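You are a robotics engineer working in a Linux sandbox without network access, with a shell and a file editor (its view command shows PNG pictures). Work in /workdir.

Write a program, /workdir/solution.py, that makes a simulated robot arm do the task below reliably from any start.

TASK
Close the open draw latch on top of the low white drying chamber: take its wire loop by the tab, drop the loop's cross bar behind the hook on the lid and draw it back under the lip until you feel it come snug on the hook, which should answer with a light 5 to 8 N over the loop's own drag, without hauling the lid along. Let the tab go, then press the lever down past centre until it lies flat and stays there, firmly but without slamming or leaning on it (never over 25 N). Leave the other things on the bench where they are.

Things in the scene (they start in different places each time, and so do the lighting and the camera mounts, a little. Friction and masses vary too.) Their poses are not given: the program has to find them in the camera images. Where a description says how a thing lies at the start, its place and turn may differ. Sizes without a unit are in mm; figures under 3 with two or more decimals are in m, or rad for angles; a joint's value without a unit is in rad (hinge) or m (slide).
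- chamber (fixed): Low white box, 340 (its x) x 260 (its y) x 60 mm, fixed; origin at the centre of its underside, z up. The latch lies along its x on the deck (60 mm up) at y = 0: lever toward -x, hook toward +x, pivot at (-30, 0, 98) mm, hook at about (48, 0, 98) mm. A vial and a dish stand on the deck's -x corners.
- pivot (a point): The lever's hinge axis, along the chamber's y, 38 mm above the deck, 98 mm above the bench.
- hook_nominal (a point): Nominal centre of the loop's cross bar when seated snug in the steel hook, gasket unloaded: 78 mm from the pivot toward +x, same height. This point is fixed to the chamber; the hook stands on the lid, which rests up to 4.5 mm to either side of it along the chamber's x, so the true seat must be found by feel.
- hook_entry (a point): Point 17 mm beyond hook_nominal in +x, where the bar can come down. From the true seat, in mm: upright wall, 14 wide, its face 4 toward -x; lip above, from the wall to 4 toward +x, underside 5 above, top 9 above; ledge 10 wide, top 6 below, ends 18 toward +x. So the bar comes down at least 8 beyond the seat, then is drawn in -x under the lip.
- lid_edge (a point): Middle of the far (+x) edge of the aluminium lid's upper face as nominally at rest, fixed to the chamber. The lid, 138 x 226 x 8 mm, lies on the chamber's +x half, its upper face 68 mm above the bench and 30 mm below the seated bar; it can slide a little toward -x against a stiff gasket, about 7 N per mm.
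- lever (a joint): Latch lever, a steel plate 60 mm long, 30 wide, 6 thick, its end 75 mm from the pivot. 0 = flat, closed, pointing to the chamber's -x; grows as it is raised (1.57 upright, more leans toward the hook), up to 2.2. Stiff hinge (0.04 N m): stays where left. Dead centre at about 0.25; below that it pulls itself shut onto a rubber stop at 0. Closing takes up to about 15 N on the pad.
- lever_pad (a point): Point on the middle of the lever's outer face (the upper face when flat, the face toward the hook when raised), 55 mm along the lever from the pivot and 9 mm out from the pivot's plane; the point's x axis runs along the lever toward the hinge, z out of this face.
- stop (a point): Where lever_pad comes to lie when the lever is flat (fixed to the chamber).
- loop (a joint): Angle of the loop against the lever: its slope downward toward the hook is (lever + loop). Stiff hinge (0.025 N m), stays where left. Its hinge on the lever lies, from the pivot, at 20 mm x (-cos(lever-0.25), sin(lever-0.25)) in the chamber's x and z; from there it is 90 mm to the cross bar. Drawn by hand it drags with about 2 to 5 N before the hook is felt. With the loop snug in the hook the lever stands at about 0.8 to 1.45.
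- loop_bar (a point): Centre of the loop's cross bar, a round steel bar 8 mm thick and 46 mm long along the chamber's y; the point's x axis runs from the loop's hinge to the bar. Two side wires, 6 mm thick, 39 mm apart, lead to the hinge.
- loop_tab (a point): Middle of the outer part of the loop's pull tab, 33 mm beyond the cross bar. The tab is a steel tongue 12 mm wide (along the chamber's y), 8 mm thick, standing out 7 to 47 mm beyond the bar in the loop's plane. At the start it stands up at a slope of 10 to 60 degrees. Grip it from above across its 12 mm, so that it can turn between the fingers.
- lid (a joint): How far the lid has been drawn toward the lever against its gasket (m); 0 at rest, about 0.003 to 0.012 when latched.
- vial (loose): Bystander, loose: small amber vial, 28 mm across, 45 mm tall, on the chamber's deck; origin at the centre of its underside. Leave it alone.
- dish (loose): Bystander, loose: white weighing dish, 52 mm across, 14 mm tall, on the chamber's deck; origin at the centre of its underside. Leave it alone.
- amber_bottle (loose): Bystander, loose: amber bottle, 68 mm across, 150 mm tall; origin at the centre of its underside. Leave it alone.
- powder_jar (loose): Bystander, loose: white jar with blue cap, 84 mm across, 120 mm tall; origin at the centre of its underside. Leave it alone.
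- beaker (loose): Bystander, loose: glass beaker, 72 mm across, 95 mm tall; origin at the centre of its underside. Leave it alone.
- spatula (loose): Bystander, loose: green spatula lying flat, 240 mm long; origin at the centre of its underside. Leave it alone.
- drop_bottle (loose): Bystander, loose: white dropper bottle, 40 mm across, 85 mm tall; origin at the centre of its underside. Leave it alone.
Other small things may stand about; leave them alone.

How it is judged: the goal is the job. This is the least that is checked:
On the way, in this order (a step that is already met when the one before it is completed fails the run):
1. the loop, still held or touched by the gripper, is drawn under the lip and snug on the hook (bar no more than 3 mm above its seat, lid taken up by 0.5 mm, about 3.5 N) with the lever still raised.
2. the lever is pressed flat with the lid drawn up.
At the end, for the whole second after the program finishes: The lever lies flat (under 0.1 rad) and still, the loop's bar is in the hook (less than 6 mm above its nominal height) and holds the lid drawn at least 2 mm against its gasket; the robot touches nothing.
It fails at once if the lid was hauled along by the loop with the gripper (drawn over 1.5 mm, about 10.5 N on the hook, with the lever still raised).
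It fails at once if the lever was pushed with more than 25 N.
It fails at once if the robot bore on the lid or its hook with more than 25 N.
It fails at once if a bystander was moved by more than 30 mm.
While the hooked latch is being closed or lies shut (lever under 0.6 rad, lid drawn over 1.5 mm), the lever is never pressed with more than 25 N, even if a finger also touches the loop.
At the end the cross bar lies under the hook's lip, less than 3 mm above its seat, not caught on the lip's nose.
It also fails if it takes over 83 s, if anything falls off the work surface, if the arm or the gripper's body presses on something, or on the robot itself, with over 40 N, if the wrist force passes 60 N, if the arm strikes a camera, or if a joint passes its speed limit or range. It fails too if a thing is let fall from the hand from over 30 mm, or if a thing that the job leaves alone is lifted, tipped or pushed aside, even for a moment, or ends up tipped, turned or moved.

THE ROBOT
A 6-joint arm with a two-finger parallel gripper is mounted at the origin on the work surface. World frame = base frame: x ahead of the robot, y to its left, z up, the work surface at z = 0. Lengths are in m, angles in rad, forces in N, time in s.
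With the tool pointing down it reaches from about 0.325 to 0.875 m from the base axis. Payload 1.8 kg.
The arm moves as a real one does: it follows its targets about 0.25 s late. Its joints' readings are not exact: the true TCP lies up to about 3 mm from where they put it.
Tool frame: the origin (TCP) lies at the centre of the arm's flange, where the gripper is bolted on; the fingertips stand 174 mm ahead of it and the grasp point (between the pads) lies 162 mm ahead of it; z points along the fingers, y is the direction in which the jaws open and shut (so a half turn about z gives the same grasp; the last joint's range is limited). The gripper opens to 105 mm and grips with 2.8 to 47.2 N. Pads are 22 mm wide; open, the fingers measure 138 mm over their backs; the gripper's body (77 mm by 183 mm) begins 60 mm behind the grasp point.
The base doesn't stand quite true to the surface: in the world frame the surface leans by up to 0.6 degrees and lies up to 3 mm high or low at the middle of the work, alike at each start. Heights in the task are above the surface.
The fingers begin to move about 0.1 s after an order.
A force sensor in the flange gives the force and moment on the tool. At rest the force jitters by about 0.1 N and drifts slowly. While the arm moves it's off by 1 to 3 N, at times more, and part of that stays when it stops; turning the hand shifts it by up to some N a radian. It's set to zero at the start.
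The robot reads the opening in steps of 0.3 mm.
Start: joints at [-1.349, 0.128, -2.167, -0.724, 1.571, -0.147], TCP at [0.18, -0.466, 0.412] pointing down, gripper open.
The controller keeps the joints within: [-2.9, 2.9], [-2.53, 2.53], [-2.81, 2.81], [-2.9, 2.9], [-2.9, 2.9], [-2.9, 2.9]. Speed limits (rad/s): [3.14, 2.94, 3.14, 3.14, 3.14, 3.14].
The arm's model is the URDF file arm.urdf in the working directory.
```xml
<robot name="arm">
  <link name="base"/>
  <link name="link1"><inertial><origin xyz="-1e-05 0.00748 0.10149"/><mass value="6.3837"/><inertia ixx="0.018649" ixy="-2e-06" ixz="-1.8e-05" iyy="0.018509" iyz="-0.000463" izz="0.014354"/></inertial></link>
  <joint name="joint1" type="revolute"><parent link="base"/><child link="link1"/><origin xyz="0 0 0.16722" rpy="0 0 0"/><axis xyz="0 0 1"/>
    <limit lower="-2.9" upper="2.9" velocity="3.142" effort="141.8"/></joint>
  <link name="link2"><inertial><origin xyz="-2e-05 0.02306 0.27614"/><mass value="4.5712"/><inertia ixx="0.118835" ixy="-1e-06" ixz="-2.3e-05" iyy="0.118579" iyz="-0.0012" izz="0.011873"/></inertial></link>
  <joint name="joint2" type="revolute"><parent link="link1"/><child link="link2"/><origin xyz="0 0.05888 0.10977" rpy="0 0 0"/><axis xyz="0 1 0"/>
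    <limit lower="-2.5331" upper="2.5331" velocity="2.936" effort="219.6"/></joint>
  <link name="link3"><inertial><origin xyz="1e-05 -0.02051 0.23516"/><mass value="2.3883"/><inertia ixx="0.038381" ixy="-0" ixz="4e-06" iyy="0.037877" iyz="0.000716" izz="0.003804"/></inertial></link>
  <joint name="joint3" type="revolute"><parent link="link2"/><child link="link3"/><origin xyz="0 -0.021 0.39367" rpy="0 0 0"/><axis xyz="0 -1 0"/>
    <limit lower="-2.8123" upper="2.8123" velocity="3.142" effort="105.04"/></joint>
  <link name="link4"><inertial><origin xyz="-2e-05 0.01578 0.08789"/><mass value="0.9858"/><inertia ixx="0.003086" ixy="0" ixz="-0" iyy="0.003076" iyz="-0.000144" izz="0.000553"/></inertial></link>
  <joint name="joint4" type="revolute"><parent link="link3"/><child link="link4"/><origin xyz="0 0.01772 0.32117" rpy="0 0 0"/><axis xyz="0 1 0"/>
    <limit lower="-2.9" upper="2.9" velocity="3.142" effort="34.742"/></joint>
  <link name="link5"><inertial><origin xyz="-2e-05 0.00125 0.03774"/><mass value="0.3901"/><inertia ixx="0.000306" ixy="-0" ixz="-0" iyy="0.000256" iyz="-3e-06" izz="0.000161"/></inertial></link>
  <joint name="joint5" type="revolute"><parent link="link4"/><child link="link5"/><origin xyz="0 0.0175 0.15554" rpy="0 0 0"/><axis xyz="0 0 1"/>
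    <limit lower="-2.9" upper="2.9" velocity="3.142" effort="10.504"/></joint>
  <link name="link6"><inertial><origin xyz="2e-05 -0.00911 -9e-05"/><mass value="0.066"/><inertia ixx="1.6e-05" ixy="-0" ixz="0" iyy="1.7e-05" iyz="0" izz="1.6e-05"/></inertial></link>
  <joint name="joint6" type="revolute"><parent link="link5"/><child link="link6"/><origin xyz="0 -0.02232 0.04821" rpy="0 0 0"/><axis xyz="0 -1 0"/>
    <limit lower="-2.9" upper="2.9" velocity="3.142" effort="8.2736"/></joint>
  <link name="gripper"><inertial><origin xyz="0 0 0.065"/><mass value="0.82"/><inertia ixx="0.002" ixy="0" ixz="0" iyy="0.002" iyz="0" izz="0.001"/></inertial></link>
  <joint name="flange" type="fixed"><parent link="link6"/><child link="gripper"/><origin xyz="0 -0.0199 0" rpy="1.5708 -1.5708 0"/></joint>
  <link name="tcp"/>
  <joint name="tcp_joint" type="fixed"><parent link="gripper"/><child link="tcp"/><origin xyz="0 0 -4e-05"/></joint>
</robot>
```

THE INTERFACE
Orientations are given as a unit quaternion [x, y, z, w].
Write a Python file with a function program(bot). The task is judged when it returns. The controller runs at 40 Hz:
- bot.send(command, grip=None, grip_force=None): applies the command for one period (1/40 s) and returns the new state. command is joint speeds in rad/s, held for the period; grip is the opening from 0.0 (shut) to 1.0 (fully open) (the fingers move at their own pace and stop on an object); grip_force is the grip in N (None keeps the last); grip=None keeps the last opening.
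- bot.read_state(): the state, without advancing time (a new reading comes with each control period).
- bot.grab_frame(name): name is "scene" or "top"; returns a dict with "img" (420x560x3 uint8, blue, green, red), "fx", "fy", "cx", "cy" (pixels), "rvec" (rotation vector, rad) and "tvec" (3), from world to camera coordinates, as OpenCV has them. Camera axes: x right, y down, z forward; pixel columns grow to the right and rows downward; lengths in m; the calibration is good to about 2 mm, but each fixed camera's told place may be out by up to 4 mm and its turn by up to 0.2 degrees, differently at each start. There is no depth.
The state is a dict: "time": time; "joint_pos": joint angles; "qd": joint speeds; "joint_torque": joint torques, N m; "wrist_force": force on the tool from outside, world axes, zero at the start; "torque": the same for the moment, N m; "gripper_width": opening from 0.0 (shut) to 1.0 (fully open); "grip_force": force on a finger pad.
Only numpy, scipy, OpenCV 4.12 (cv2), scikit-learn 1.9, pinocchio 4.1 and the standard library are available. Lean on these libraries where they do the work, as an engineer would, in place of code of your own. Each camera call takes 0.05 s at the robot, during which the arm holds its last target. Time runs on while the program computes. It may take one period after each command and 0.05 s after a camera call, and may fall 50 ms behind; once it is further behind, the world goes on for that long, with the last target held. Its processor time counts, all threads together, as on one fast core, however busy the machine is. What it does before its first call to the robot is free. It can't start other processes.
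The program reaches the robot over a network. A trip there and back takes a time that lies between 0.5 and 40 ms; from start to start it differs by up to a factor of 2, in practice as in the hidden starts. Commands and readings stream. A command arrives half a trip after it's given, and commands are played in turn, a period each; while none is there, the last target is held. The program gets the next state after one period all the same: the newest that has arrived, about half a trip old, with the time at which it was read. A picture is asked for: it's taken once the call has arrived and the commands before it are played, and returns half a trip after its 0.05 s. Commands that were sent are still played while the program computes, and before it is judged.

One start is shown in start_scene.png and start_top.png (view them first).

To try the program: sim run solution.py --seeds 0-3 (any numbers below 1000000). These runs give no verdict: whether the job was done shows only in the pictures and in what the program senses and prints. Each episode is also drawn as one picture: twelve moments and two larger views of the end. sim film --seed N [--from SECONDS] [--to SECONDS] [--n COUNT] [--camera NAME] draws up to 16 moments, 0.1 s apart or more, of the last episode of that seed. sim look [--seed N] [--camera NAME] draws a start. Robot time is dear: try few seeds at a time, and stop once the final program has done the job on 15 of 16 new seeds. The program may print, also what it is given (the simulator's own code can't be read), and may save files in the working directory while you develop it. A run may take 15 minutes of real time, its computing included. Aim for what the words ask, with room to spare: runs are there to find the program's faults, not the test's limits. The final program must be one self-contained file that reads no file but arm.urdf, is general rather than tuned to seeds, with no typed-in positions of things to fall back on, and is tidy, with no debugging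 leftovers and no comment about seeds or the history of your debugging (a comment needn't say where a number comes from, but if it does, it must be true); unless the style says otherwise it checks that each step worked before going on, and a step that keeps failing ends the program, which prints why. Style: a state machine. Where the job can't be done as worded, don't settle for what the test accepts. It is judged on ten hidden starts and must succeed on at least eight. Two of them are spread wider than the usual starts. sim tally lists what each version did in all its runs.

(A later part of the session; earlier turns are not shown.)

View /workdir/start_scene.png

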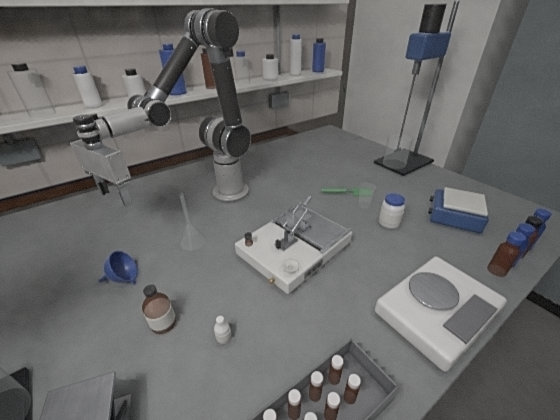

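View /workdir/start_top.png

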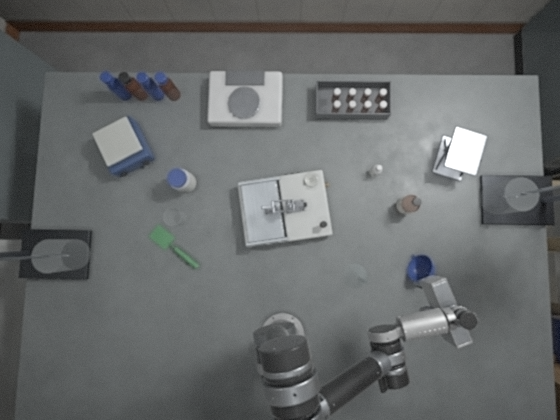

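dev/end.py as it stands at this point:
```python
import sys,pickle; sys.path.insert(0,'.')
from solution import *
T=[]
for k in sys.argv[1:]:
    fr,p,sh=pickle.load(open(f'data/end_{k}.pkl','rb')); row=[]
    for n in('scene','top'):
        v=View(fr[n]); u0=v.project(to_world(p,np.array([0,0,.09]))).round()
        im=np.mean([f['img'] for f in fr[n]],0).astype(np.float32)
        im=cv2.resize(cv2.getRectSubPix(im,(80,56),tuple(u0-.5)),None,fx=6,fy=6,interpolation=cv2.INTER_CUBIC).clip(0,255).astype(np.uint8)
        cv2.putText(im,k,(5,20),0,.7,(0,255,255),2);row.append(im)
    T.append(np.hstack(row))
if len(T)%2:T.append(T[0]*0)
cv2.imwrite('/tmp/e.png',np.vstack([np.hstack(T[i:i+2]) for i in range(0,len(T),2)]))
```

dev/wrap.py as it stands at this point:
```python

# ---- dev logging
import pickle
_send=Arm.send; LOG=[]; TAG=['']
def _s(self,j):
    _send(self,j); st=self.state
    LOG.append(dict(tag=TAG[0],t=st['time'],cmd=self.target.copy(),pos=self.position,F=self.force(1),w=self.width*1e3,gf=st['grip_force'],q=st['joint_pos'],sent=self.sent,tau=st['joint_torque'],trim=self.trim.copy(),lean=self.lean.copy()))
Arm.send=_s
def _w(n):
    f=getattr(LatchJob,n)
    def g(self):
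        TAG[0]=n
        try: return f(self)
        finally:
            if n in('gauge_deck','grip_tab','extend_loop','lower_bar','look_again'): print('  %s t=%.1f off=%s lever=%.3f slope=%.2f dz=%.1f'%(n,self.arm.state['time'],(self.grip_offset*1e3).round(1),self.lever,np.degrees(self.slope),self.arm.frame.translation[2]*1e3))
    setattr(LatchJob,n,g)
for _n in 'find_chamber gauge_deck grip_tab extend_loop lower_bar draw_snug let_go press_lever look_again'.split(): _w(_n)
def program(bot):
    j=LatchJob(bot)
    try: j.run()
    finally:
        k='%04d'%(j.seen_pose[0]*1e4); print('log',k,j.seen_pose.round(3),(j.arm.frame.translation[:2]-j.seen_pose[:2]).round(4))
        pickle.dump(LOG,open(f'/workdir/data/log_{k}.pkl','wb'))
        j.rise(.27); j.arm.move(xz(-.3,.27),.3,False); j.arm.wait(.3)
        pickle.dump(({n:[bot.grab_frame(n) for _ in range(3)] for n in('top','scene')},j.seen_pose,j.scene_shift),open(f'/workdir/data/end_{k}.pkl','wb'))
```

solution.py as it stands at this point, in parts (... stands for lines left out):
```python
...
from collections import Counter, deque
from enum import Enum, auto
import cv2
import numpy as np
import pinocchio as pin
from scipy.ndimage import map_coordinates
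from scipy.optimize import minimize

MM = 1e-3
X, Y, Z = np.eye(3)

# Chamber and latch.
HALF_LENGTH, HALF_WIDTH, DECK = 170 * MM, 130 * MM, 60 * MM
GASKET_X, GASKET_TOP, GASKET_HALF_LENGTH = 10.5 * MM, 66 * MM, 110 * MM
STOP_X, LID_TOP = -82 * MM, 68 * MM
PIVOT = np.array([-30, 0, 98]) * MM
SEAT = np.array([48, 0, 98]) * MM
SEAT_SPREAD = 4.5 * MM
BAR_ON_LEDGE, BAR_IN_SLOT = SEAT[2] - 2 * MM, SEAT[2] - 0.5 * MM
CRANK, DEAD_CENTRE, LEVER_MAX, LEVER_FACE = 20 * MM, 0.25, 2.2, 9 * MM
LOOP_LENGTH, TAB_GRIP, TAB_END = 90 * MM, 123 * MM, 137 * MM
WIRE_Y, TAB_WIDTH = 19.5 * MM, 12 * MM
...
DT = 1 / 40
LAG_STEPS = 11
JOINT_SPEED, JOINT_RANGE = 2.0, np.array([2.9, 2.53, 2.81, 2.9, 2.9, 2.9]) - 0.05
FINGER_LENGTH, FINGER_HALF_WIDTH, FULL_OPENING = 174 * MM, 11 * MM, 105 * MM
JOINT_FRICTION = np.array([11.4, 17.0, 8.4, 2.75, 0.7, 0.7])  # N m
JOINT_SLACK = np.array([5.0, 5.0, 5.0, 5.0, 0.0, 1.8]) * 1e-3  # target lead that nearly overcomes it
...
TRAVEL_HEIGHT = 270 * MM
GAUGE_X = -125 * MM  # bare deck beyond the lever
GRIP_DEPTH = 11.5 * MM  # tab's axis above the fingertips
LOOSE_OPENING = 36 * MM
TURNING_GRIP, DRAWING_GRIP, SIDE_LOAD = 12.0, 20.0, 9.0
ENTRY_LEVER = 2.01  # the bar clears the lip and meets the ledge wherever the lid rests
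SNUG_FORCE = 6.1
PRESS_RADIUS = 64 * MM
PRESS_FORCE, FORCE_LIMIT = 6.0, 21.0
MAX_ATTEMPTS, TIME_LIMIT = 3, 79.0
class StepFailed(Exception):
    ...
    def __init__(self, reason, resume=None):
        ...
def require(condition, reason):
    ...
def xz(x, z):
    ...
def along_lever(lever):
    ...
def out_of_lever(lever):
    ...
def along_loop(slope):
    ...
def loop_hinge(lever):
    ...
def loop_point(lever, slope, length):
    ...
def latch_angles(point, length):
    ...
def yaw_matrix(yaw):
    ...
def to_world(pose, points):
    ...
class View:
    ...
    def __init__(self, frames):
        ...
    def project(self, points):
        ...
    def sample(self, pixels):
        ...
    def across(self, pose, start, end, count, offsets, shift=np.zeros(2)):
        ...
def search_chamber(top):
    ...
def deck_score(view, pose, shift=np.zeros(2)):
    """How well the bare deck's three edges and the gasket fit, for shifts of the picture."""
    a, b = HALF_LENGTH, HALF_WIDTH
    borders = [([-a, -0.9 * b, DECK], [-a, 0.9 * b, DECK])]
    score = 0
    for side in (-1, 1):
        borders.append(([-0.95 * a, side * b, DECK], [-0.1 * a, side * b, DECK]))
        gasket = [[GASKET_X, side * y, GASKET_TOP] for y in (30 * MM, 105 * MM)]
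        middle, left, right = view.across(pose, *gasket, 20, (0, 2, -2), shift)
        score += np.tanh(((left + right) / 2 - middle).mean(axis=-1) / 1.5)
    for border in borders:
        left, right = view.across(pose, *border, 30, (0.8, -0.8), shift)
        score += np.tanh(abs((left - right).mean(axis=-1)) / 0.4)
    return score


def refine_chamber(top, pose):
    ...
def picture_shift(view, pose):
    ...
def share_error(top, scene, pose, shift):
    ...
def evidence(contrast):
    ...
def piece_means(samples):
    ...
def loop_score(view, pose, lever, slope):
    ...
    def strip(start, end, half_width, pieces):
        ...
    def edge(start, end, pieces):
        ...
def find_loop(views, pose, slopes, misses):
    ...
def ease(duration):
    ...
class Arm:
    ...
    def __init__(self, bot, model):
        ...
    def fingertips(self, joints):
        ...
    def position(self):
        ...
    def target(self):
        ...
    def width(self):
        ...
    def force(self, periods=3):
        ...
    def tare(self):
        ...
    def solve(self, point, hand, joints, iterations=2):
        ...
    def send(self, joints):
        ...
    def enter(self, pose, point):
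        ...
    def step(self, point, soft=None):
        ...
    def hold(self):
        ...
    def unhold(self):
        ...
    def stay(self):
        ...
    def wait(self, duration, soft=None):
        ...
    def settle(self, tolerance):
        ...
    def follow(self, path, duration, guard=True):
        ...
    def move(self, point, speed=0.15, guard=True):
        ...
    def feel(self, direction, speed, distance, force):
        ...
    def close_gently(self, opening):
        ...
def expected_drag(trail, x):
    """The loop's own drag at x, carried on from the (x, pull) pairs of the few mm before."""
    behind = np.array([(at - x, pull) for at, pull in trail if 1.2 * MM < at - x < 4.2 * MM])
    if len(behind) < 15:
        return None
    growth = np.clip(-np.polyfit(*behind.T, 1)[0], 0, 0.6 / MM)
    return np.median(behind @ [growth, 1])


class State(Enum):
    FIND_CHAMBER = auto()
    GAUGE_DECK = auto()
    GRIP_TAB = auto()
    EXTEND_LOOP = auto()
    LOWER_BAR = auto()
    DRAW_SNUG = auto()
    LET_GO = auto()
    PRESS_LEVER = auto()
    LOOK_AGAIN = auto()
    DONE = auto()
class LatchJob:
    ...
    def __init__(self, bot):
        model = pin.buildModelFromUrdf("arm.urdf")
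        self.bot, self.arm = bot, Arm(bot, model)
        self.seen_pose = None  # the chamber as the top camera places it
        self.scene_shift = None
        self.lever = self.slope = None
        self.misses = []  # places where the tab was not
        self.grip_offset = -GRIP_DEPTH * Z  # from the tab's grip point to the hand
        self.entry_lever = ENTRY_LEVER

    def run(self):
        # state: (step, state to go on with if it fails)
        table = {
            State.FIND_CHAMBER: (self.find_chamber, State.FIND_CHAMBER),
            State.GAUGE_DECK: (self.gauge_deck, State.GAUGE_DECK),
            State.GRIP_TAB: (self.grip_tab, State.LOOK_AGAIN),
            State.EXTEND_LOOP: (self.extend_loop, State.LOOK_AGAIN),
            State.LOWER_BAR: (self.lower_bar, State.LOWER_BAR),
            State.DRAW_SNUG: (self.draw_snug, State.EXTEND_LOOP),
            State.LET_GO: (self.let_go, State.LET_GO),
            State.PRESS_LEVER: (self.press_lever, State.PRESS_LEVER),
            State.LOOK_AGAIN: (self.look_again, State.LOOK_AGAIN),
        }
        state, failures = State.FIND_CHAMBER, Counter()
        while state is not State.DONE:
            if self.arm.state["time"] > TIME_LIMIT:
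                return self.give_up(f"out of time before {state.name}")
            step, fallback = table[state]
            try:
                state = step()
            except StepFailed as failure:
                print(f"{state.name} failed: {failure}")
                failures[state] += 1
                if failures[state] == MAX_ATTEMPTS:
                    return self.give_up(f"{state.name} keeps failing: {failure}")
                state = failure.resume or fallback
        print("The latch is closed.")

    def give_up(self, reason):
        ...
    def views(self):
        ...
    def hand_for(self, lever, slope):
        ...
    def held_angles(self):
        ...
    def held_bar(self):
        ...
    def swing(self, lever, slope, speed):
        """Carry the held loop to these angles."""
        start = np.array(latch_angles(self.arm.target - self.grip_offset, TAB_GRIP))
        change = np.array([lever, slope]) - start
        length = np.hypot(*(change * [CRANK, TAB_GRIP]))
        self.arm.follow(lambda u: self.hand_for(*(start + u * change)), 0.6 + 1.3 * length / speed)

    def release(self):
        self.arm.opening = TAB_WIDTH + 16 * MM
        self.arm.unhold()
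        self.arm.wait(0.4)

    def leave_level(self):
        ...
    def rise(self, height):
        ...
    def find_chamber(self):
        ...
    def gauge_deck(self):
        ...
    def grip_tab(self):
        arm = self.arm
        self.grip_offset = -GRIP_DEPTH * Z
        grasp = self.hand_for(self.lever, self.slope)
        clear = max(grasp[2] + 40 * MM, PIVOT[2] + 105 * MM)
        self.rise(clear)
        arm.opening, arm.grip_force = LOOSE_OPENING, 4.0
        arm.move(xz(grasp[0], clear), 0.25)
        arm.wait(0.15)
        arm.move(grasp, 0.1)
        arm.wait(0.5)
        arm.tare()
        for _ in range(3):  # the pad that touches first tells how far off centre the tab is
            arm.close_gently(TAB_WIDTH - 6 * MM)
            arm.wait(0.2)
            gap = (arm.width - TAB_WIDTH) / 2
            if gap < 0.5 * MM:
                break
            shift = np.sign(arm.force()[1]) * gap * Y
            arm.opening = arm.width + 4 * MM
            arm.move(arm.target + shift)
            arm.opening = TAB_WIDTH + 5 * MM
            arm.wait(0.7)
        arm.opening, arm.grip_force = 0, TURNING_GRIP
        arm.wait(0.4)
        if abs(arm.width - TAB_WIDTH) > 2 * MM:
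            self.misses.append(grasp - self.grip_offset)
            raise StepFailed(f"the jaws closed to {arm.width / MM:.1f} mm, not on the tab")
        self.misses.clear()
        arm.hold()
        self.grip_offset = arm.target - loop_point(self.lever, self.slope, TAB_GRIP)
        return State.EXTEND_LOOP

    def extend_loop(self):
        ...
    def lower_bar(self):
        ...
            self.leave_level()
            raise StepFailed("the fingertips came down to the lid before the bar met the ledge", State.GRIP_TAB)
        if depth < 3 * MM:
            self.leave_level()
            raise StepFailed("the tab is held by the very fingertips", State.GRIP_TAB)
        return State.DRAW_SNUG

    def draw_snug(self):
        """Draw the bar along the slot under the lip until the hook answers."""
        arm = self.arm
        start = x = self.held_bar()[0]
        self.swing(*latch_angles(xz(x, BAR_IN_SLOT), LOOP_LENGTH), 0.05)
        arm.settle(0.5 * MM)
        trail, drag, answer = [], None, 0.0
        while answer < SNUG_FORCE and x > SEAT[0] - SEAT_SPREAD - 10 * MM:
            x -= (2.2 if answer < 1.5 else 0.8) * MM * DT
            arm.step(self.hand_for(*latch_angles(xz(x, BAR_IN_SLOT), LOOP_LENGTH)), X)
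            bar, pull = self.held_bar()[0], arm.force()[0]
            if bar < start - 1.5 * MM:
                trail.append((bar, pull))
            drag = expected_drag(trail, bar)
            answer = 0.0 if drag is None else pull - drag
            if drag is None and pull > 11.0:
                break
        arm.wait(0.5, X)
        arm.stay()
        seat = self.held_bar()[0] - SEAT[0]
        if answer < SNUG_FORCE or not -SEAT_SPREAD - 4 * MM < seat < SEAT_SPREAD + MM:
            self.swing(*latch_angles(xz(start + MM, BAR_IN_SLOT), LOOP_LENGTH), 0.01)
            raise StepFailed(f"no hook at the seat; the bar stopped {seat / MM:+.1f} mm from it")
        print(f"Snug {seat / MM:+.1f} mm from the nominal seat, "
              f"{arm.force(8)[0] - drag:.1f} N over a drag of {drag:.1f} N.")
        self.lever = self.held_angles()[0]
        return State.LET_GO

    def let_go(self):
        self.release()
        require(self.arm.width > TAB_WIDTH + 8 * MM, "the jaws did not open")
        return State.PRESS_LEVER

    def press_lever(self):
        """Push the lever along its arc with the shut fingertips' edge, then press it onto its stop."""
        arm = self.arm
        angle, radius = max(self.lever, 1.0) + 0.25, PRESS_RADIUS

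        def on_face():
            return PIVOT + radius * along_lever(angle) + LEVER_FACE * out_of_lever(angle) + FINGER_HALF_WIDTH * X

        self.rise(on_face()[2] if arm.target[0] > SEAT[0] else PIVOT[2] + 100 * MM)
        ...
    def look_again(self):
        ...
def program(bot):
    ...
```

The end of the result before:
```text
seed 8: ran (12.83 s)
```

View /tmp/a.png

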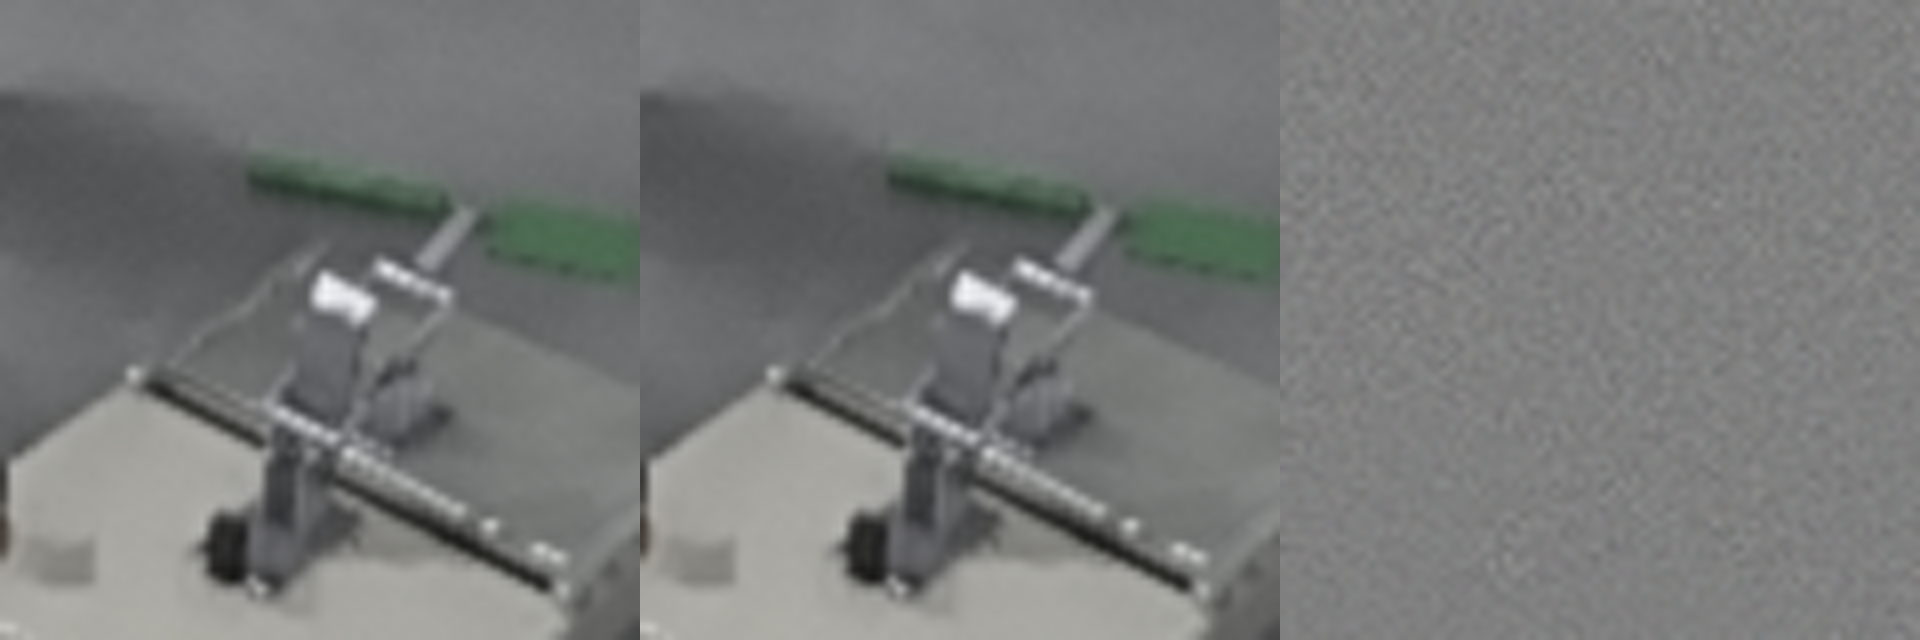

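```bash
cd /workdir; cat > dev/cal.py <<'E'
import sys,pickle; sys.path.insert(0,'.')
import solution as S
from solution import *
# seed: lever, slope used, tab found this much lower (mm)
GT={1:(1.877,19.32,5.1),3:(1.795,24.24,4.2),8:(1.905,23.59,6.2),9:(1.971,31.1,2.9),16:(1.857,15.77,3.0),22:(1.526,52.81,1.7),0:(1.85,17,3.0),2:(1.75,25,1.4),5:(1.6,46,1.5)}
D={}
for k in range(24):
    fr,_=pickle.load(open(f'data/s{k}.pkl','rb')); D[k]=(fr,search_chamber(View(fr['top'])))
np.set_printoptions(precision=1,suppress=True,linewidth=200)
for gz,dk in((66,60),(62,60),(62,58.5),(60,58.5)):
    S.GASKET_TOP=gz*MM; S.DECK=dk*MM; E=[];SH=[]
    for k in range(24):
        fr,p0=D[k]; top,sc=View(fr['top']),View(fr['scene']); p=refine_chamber(top,p0); sh=picture_shift(sc,p); SH.append(sh)
        if k in GT:
            sc.centre=sc.centre+sh; a,s=find_loop((top,sc),p,(5,66),[]); g=GT[k]
            true=loop_point(g[0],np.radians(g[1]),TAB_GRIP)-g[2]*MM*Z
            E.append((loop_point(a,s,TAB_GRIP)-true)@along_loop(s+np.pi/2)/MM)
    print(gz,dk,'shift',np.mean(SH,0),np.std(SH,0),'err',np.array(E),'%.1f %.1f'%(np.mean(E),np.std(E)))
E
python3 dev/cal.py
```

```text
66 60 shift [0.  1.2] [0.9 0.8] err [ 1.1  4.9 -0.1  3.8  0.5  5.7  2.5  2.9  1.1] 2.5 1.9
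62 60 shift [0.3 1. ] [1.  0.8] err [-0.2  4.9  0.5  4.   0.8  5.6  2.6  2.   1.3] 2.4 1.9
62 58.5 shift [0.1 0.7] [1.  0.8] err [-1.6  3.4 -2.5  1.2 -0.   4.2 -0.1  3.3 -1.2] 0.8 2.3
60 58.5 shift [0.3 0.6] [1.  0.8] err [-1.5  3.1 -1.8  1.2  0.2  3.6  0.6 -0.3 -0.8] 0.5 1.8
```

```bash
cd /workdir; python3 - <<'E'
s=open('solution.py').read()
def rep(a,b,n=1):
    global s
    assert s.count(a)==n,a
    s=s.replace(a,b)
def between(a,b,new):
    global s
    i=s.index(a); j=s.index(b,i); s=s[:i]+new+s[j:]
rep("GASKET_X, GASKET_TOP, GASKET_HALF_LENGTH = 10.5 * MM, 66 * MM, 110 * MM","RIM = 58.5 * MM  # height at which the deck's rounded edges show\nGASKET_X, GASKET_Z, GASKET_HALF_LENGTH = 10.5 * MM, 60.5 * MM, 110 * MM")
rep("GASKET_TOP","GASKET_Z")
rep("[([-a, -0.9 * b, DECK], [-a, 0.9 * b, DECK])]","[([-a, -0.9 * b, RIM], [-a, 0.9 * b, RIM])]")
rep("([-0.95 * a, side * b, DECK], [-0.1 * a, side * b, DECK])","([-0.95 * a, side * b, RIM], [-0.1 * a, side * b, RIM])")
rep('''        arm.hold()
        self.grip_offset = arm.target - loop_point(self.lever, self.slope, TAB_GRIP)
''','''        self.grip_offset = arm.position - loop_point(self.lever, self.slope, TAB_GRIP)
        arm.hold()
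        self.grip_offset[1] = arm.target[1]
''')
between("    def draw_snug","    def let_go",'''    def draw_snug(self):
        """Draw the bar along the slot under the lip until the hook answers."""
        arm = self.arm
        self.entry_x = self.held_bar()[0]
        self.swing(*latch_angles(xz(self.entry_x, BAR_IN_SLOT), LOOP_LENGTH), 0.05)
        arm.settle(0.5 * MM)
        trail, answer = [], 0.0
        while answer < SNUG_FORCE:
            self.slide(-2.2 * MM if answer < 1.5 else -0.8 * MM)
            x, (pull, _, lift) = self.held_bar()[0], arm.force()
            if x < self.entry_x - 1.5 * MM:
                trail.append((x, pull))
            drag = expected_drag(trail, x)
            answer = 0.0 if drag is None else pull - drag
            require(abs(lift) < 12.0 and pull < (11.0 if drag is None else 18.0), "the bar is jammed")
            require(x > SEAT[0] - SEAT_SPREAD - 3 * MM and arm.target[0] > arm.position[0] - 12 * MM,
                    "the bar met no hook")
        arm.wait(0.5, X)
        seat = self.held_bar()[0] - SEAT[0]
        require(seat < SEAT_SPREAD + MM, "the bar is caught on the lip's nose")
        print(f"Snug {seat / MM:+.1f} mm from the nominal seat, "
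              f"{arm.force(8)[0] - drag:.1f} N over a drag of {drag:.1f} N.")
        self.lever = self.held_angles()[0]
        return State.LET_GO

    def back_out(self):
        """Slide the bar out from under the lip again."""
        arm = self.arm
        arm.stay()
        while self.held_bar()[0] < self.entry_x - MM:
            self.slide(5 * MM)
            require(abs(arm.force()).max() < FORCE_LIMIT and arm.target[0] < arm.position[0] + 10 * MM,
                    "the bar is stuck in the hook")
        arm.stay()
        return State.LOWER_BAR

''')
rep('''    def release(self)''','''    def slide(self, speed):
        """One period along x with the bar level in the slot, yielding to lip or ledge if it rubs."""
        arm = self.arm
        lift = arm.force()[2]
        self.grip_offset[2] += 0.3 * MM * DT * (lift - np.clip(lift, -6.5, 4.0))
        level = self.hand_for(*latch_angles(xz(self.held_bar()[0], BAR_IN_SLOT), LOOP_LENGTH))
        arm.step(np.r_[arm.target[0] + speed * DT, level[1:]], X)

    def release(self)''')
rep("    LOOK_AGAIN = auto()\n","    BACK_OUT = auto()\n    LOOK_AGAIN = auto()\n")
rep("(self.draw_snug, State.EXTEND_LOOP)","(self.draw_snug, State.BACK_OUT)")
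rep("            State.LOOK_AGAIN: (self","            State.BACK_OUT: (self.back_out, State.BACK_OUT),\n            State.LOOK_AGAIN: (self")
rep("self.entry_lever = ENTRY_LEVER\n","self.entry_lever, self.entry_x = ENTRY_LEVER, None\n")
open('solution.py','w').write(s)
s=open('dev/wrap.py').read()
rep("let_go press","back_out let_go press")
rep("trim=self","bar=JOB[0].held_bar(),trim=self")
rep("TAG=['']","TAG=['']; JOB=[]")
rep("j=LatchJob(bot)","j=LatchJob(bot); JOB.append(j)")
open('dev/wrap.py','w').write(s)
E
cat > dev/draws.py <<'E'
import sys,pickle,cv2,numpy as np
T=[]
for k in sys.argv[1:]:
    A=pickle.load(open(f'data/log_{k}.pkl','rb')); L=[l for l in A if l['tag']=='draw_snug']
    im=np.full((330,480,3),255,np.uint8); px=lambda x:20+(x+8)*20; py=lambda f:230-f*13
    for v in range(-6,18,2): cv2.line(im,(0,py(v)),(480,py(v)),(225,)*3); cv2.putText(im,str(v),(0,py(v)),0,.35,(0,0,0))
    for v in range(-8,15,1): cv2.line(im,(px(v),0),(px(v),330),(235,)*3); cv2.putText(im,str(v),(px(v),325),0,.3,(0,0,0))
    if L:
      b=np.array([l['bar'] for l in L])*1e3-[48,0,98];F=np.array([l['F'] for l in L])
      for y,c in((F[:,0],(200,0,0)),(F[:,2],(0,0,220)),(b[:,2],(0,160,0)),(abs(F[:,1]),(170,170,170))): cv2.polylines(im,[np.int32(np.c_[px(b[:,0]),py(y)])],False,c,1,cv2.LINE_AA)
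    pk={}
    for l in A: pk[l['tag']]=max(pk.get(l['tag'],0),np.linalg.norm(l['F']))
    print(k,{a[:6]:round(float(v),1) for a,v in pk.items()},'T %.1f'%A[-1]['t'])
    cv2.putText(im,k,(400,20),0,.6,(0,0,0)); T.append(im)
while len(T)%4:T.append(T[0]*0)
cv2.imwrite('/tmp/d.png',np.vstack([np.hstack(T[i:i+4]) for i in range(0,len(T),4)]))
E
cat > dev/go.sh <<'E'
cat solution.py dev/wrap.py > dev/t.py; sim run dev/t.py --seeds $1 > /tmp/o.txt; grep -v -e drawn -e gauge_deck -e printed: -e extend_loop /tmp/o.txt | sed 's/(forces smoothed.*limit)//'
K=$(grep -o 'log [0-9]*' /tmp/o.txt | cut -c5-); python3 dev/draws.py $K; python3 dev/end.py $K
E
bash dev/go.sh 3,22,10,14,15,17
```

View /tmp/d.png

View /tmp/e.png

```text
seed 3: ran (59.78 s, 0.5 s of it while the program computed)
  peaks : {'wrist_N': 17.83, 'joint_speed': 0.38}
      grip_tab t=17.2 off=[  0.3   0.5 -12. ] lever=1.777 slope=23.35 dz=0.9
      lower_bar t=27.4 off=[-0.5  0.5 -8.6] lever=1.777 slope=23.35 dz=0.9
    Snug -4.8 mm from the nominal seat, 6.4 N over a drag of 8.9 N.
    Lever closed with at most 3.6 N; it lies -0.3 mm from flat.
    The latch is closed.
    log 5847 [ 0.585 -0.078  1.653] [0.0018 0.002 ]
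seed 22: ran (58.48 s, 0.48 s of it while the program computed)
  peaks : {'wrist_N': 14.8, 'joint_speed': 0.37}
      grip_tab t=15.1 off=[ -0.2   0.3 -10.5] lever=1.513 slope=52.32 dz=1.1
      lower_bar t=27.8 off=[ -0.8   0.3 -10.2] lever=1.513 slope=52.32 dz=1.1
    Snug -1.6 mm from the nominal seat, 6.2 N over a drag of 6.6 N.
    Lever closed with at most 7.2 N; it lies -0.3 mm from flat.
    The latch is closed.
    log 6018 [ 0.602 -0.114  1.72 ] [0.0019 0.001 ]
seed 10: ran (62.73 s, 0.57 s of it while the program computed)
  peaks : {'wrist_N': 18.87, 'joint_speed': 0.39}
      grip_tab t=18.8 off=[  0.4  -1.5 -10.2] lever=1.696 slope=43.84 dz=0.9
      lower_bar t=32.7 off=[  3.3  -1.5 -13.4] lever=1.696 slope=43.84 dz=0.9
    Snug -1.4 mm from the nominal seat, 6.6 N over a drag of 5.6 N.
    Lever closed with at most 8.5 N; it lies -0.3 mm from flat.
    The latch is closed.
    log 5803 [ 0.58  -0.076  1.241] [0.0026 0.0011]
seed 14: ran (55.8 s, 0.54 s of it while the program computed)
  peaks : {'wrist_N': 15.09, 'joint_speed': 0.37}
      grip_tab t=14.0 off=[  0.    0.1 -11.2] lever=1.647 slope=39.67 dz=1.0
      lower_bar t=24.3 off=[-1.4  0.1 -5.2] lever=1.647 slope=39.67 dz=1.0
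    Snug +0.2 mm from the nominal seat, 6.3 N over a drag of 4.8 N.
    Lever closed with at most 9.9 N; it lies -0.3 mm from flat.
    The latch is closed.
    log 6216 [ 0.622 -0.079  1.92 ] [ 0.0003 -0.0002]
seed 15: ran (56.13 s, 0.47 s of it while the program computed)
  peaks : {'wrist_N': 16.99, 'joint_speed': 0.38}
      grip_tab t=14.5 off=[  0.4  -0.4 -10.7] lever=1.656 slope=53.21 dz=0.2
      lower_bar t=26.0 off=[-0.1 -0.4 -6.4] lever=1.656 slope=53.21 dz=0.2
    Snug -0.6 mm from the nominal seat, 6.6 N over a drag of 6.7 N.
    Lever closed with at most 10.0 N; it lies -0.4 mm from flat.
    The latch is closed.
    log 4702 [0.47  0.099 1.141] [0.0013 0.    ]
seed 17: ran (56.73 s, 0.46 s of it while the program computed)
  peaks : {'wrist_N': 16.48, 'joint_speed': 0.38}
      grip_tab t=14.9 off=[ -0.2  -0.3 -10.5] lever=1.474 slope=36.98 dz=1.0
      lower_bar t=27.2 off=[ -1.   -0.3 -13.7] lever=1.474 slope=36.98 dz=1.0
    Snug -4.2 mm from the nominal seat, 6.3 N over a drag of 7.8 N.
    Lever closed with at most 5.8 N; it lies -0.4 mm from flat.
    The latch is closed.
    log 4635 [ 0.464 -0.117  1.449] [0.0029 0.0002]
6 run
5847 {'find_c': 3.2, 'gauge_': 8.7, 'grip_t': 15.5, 'extend': 9.8, 'lower_': 12.7, 'draw_s': 18.1, 'let_go': 17.4, 'press_': 12.6} T 55.2
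6018 {'find_c': 2.3, 'gauge_': 6.4, 'grip_t': 13.5, 'extend': 13.5, 'lower_': 14.1, 'draw_s': 16.2, 'let_go': 15.9, 'press_': 12.9} T 53.8
5803 {'find_c': 2.5, 'gauge_': 6.9, 'grip_t': 18.8, 'extend': 12.2, 'lower_': 13.1, 'draw_s': 15.8, 'let_go': 15.7, 'press_': 13.4} T 58.1
6216 {'find_c': 3.0, 'gauge_': 4.8, 'grip_t': 11.2, 'extend': 11.1, 'lower_': 12.6, 'draw_s': 15.3, 'let_go': 14.4, 'press_': 11.2} T 51.2
4702 {'find_c': 5.7, 'gauge_': 8.3, 'grip_t': 17.3, 'extend': 10.6, 'lower_': 12.0, 'draw_s': 16.7, 'let_go': 16.5, 'press_': 15.5} T 51.5
4635 {'find_c': 3.2, 'gauge_': 7.7, 'grip_t': 16.9, 'extend': 12.3, 'lower_': 12.8, 'draw_s': 17.1, 'let_go': 17.1, 'press_': 13.1} T 52.1
```

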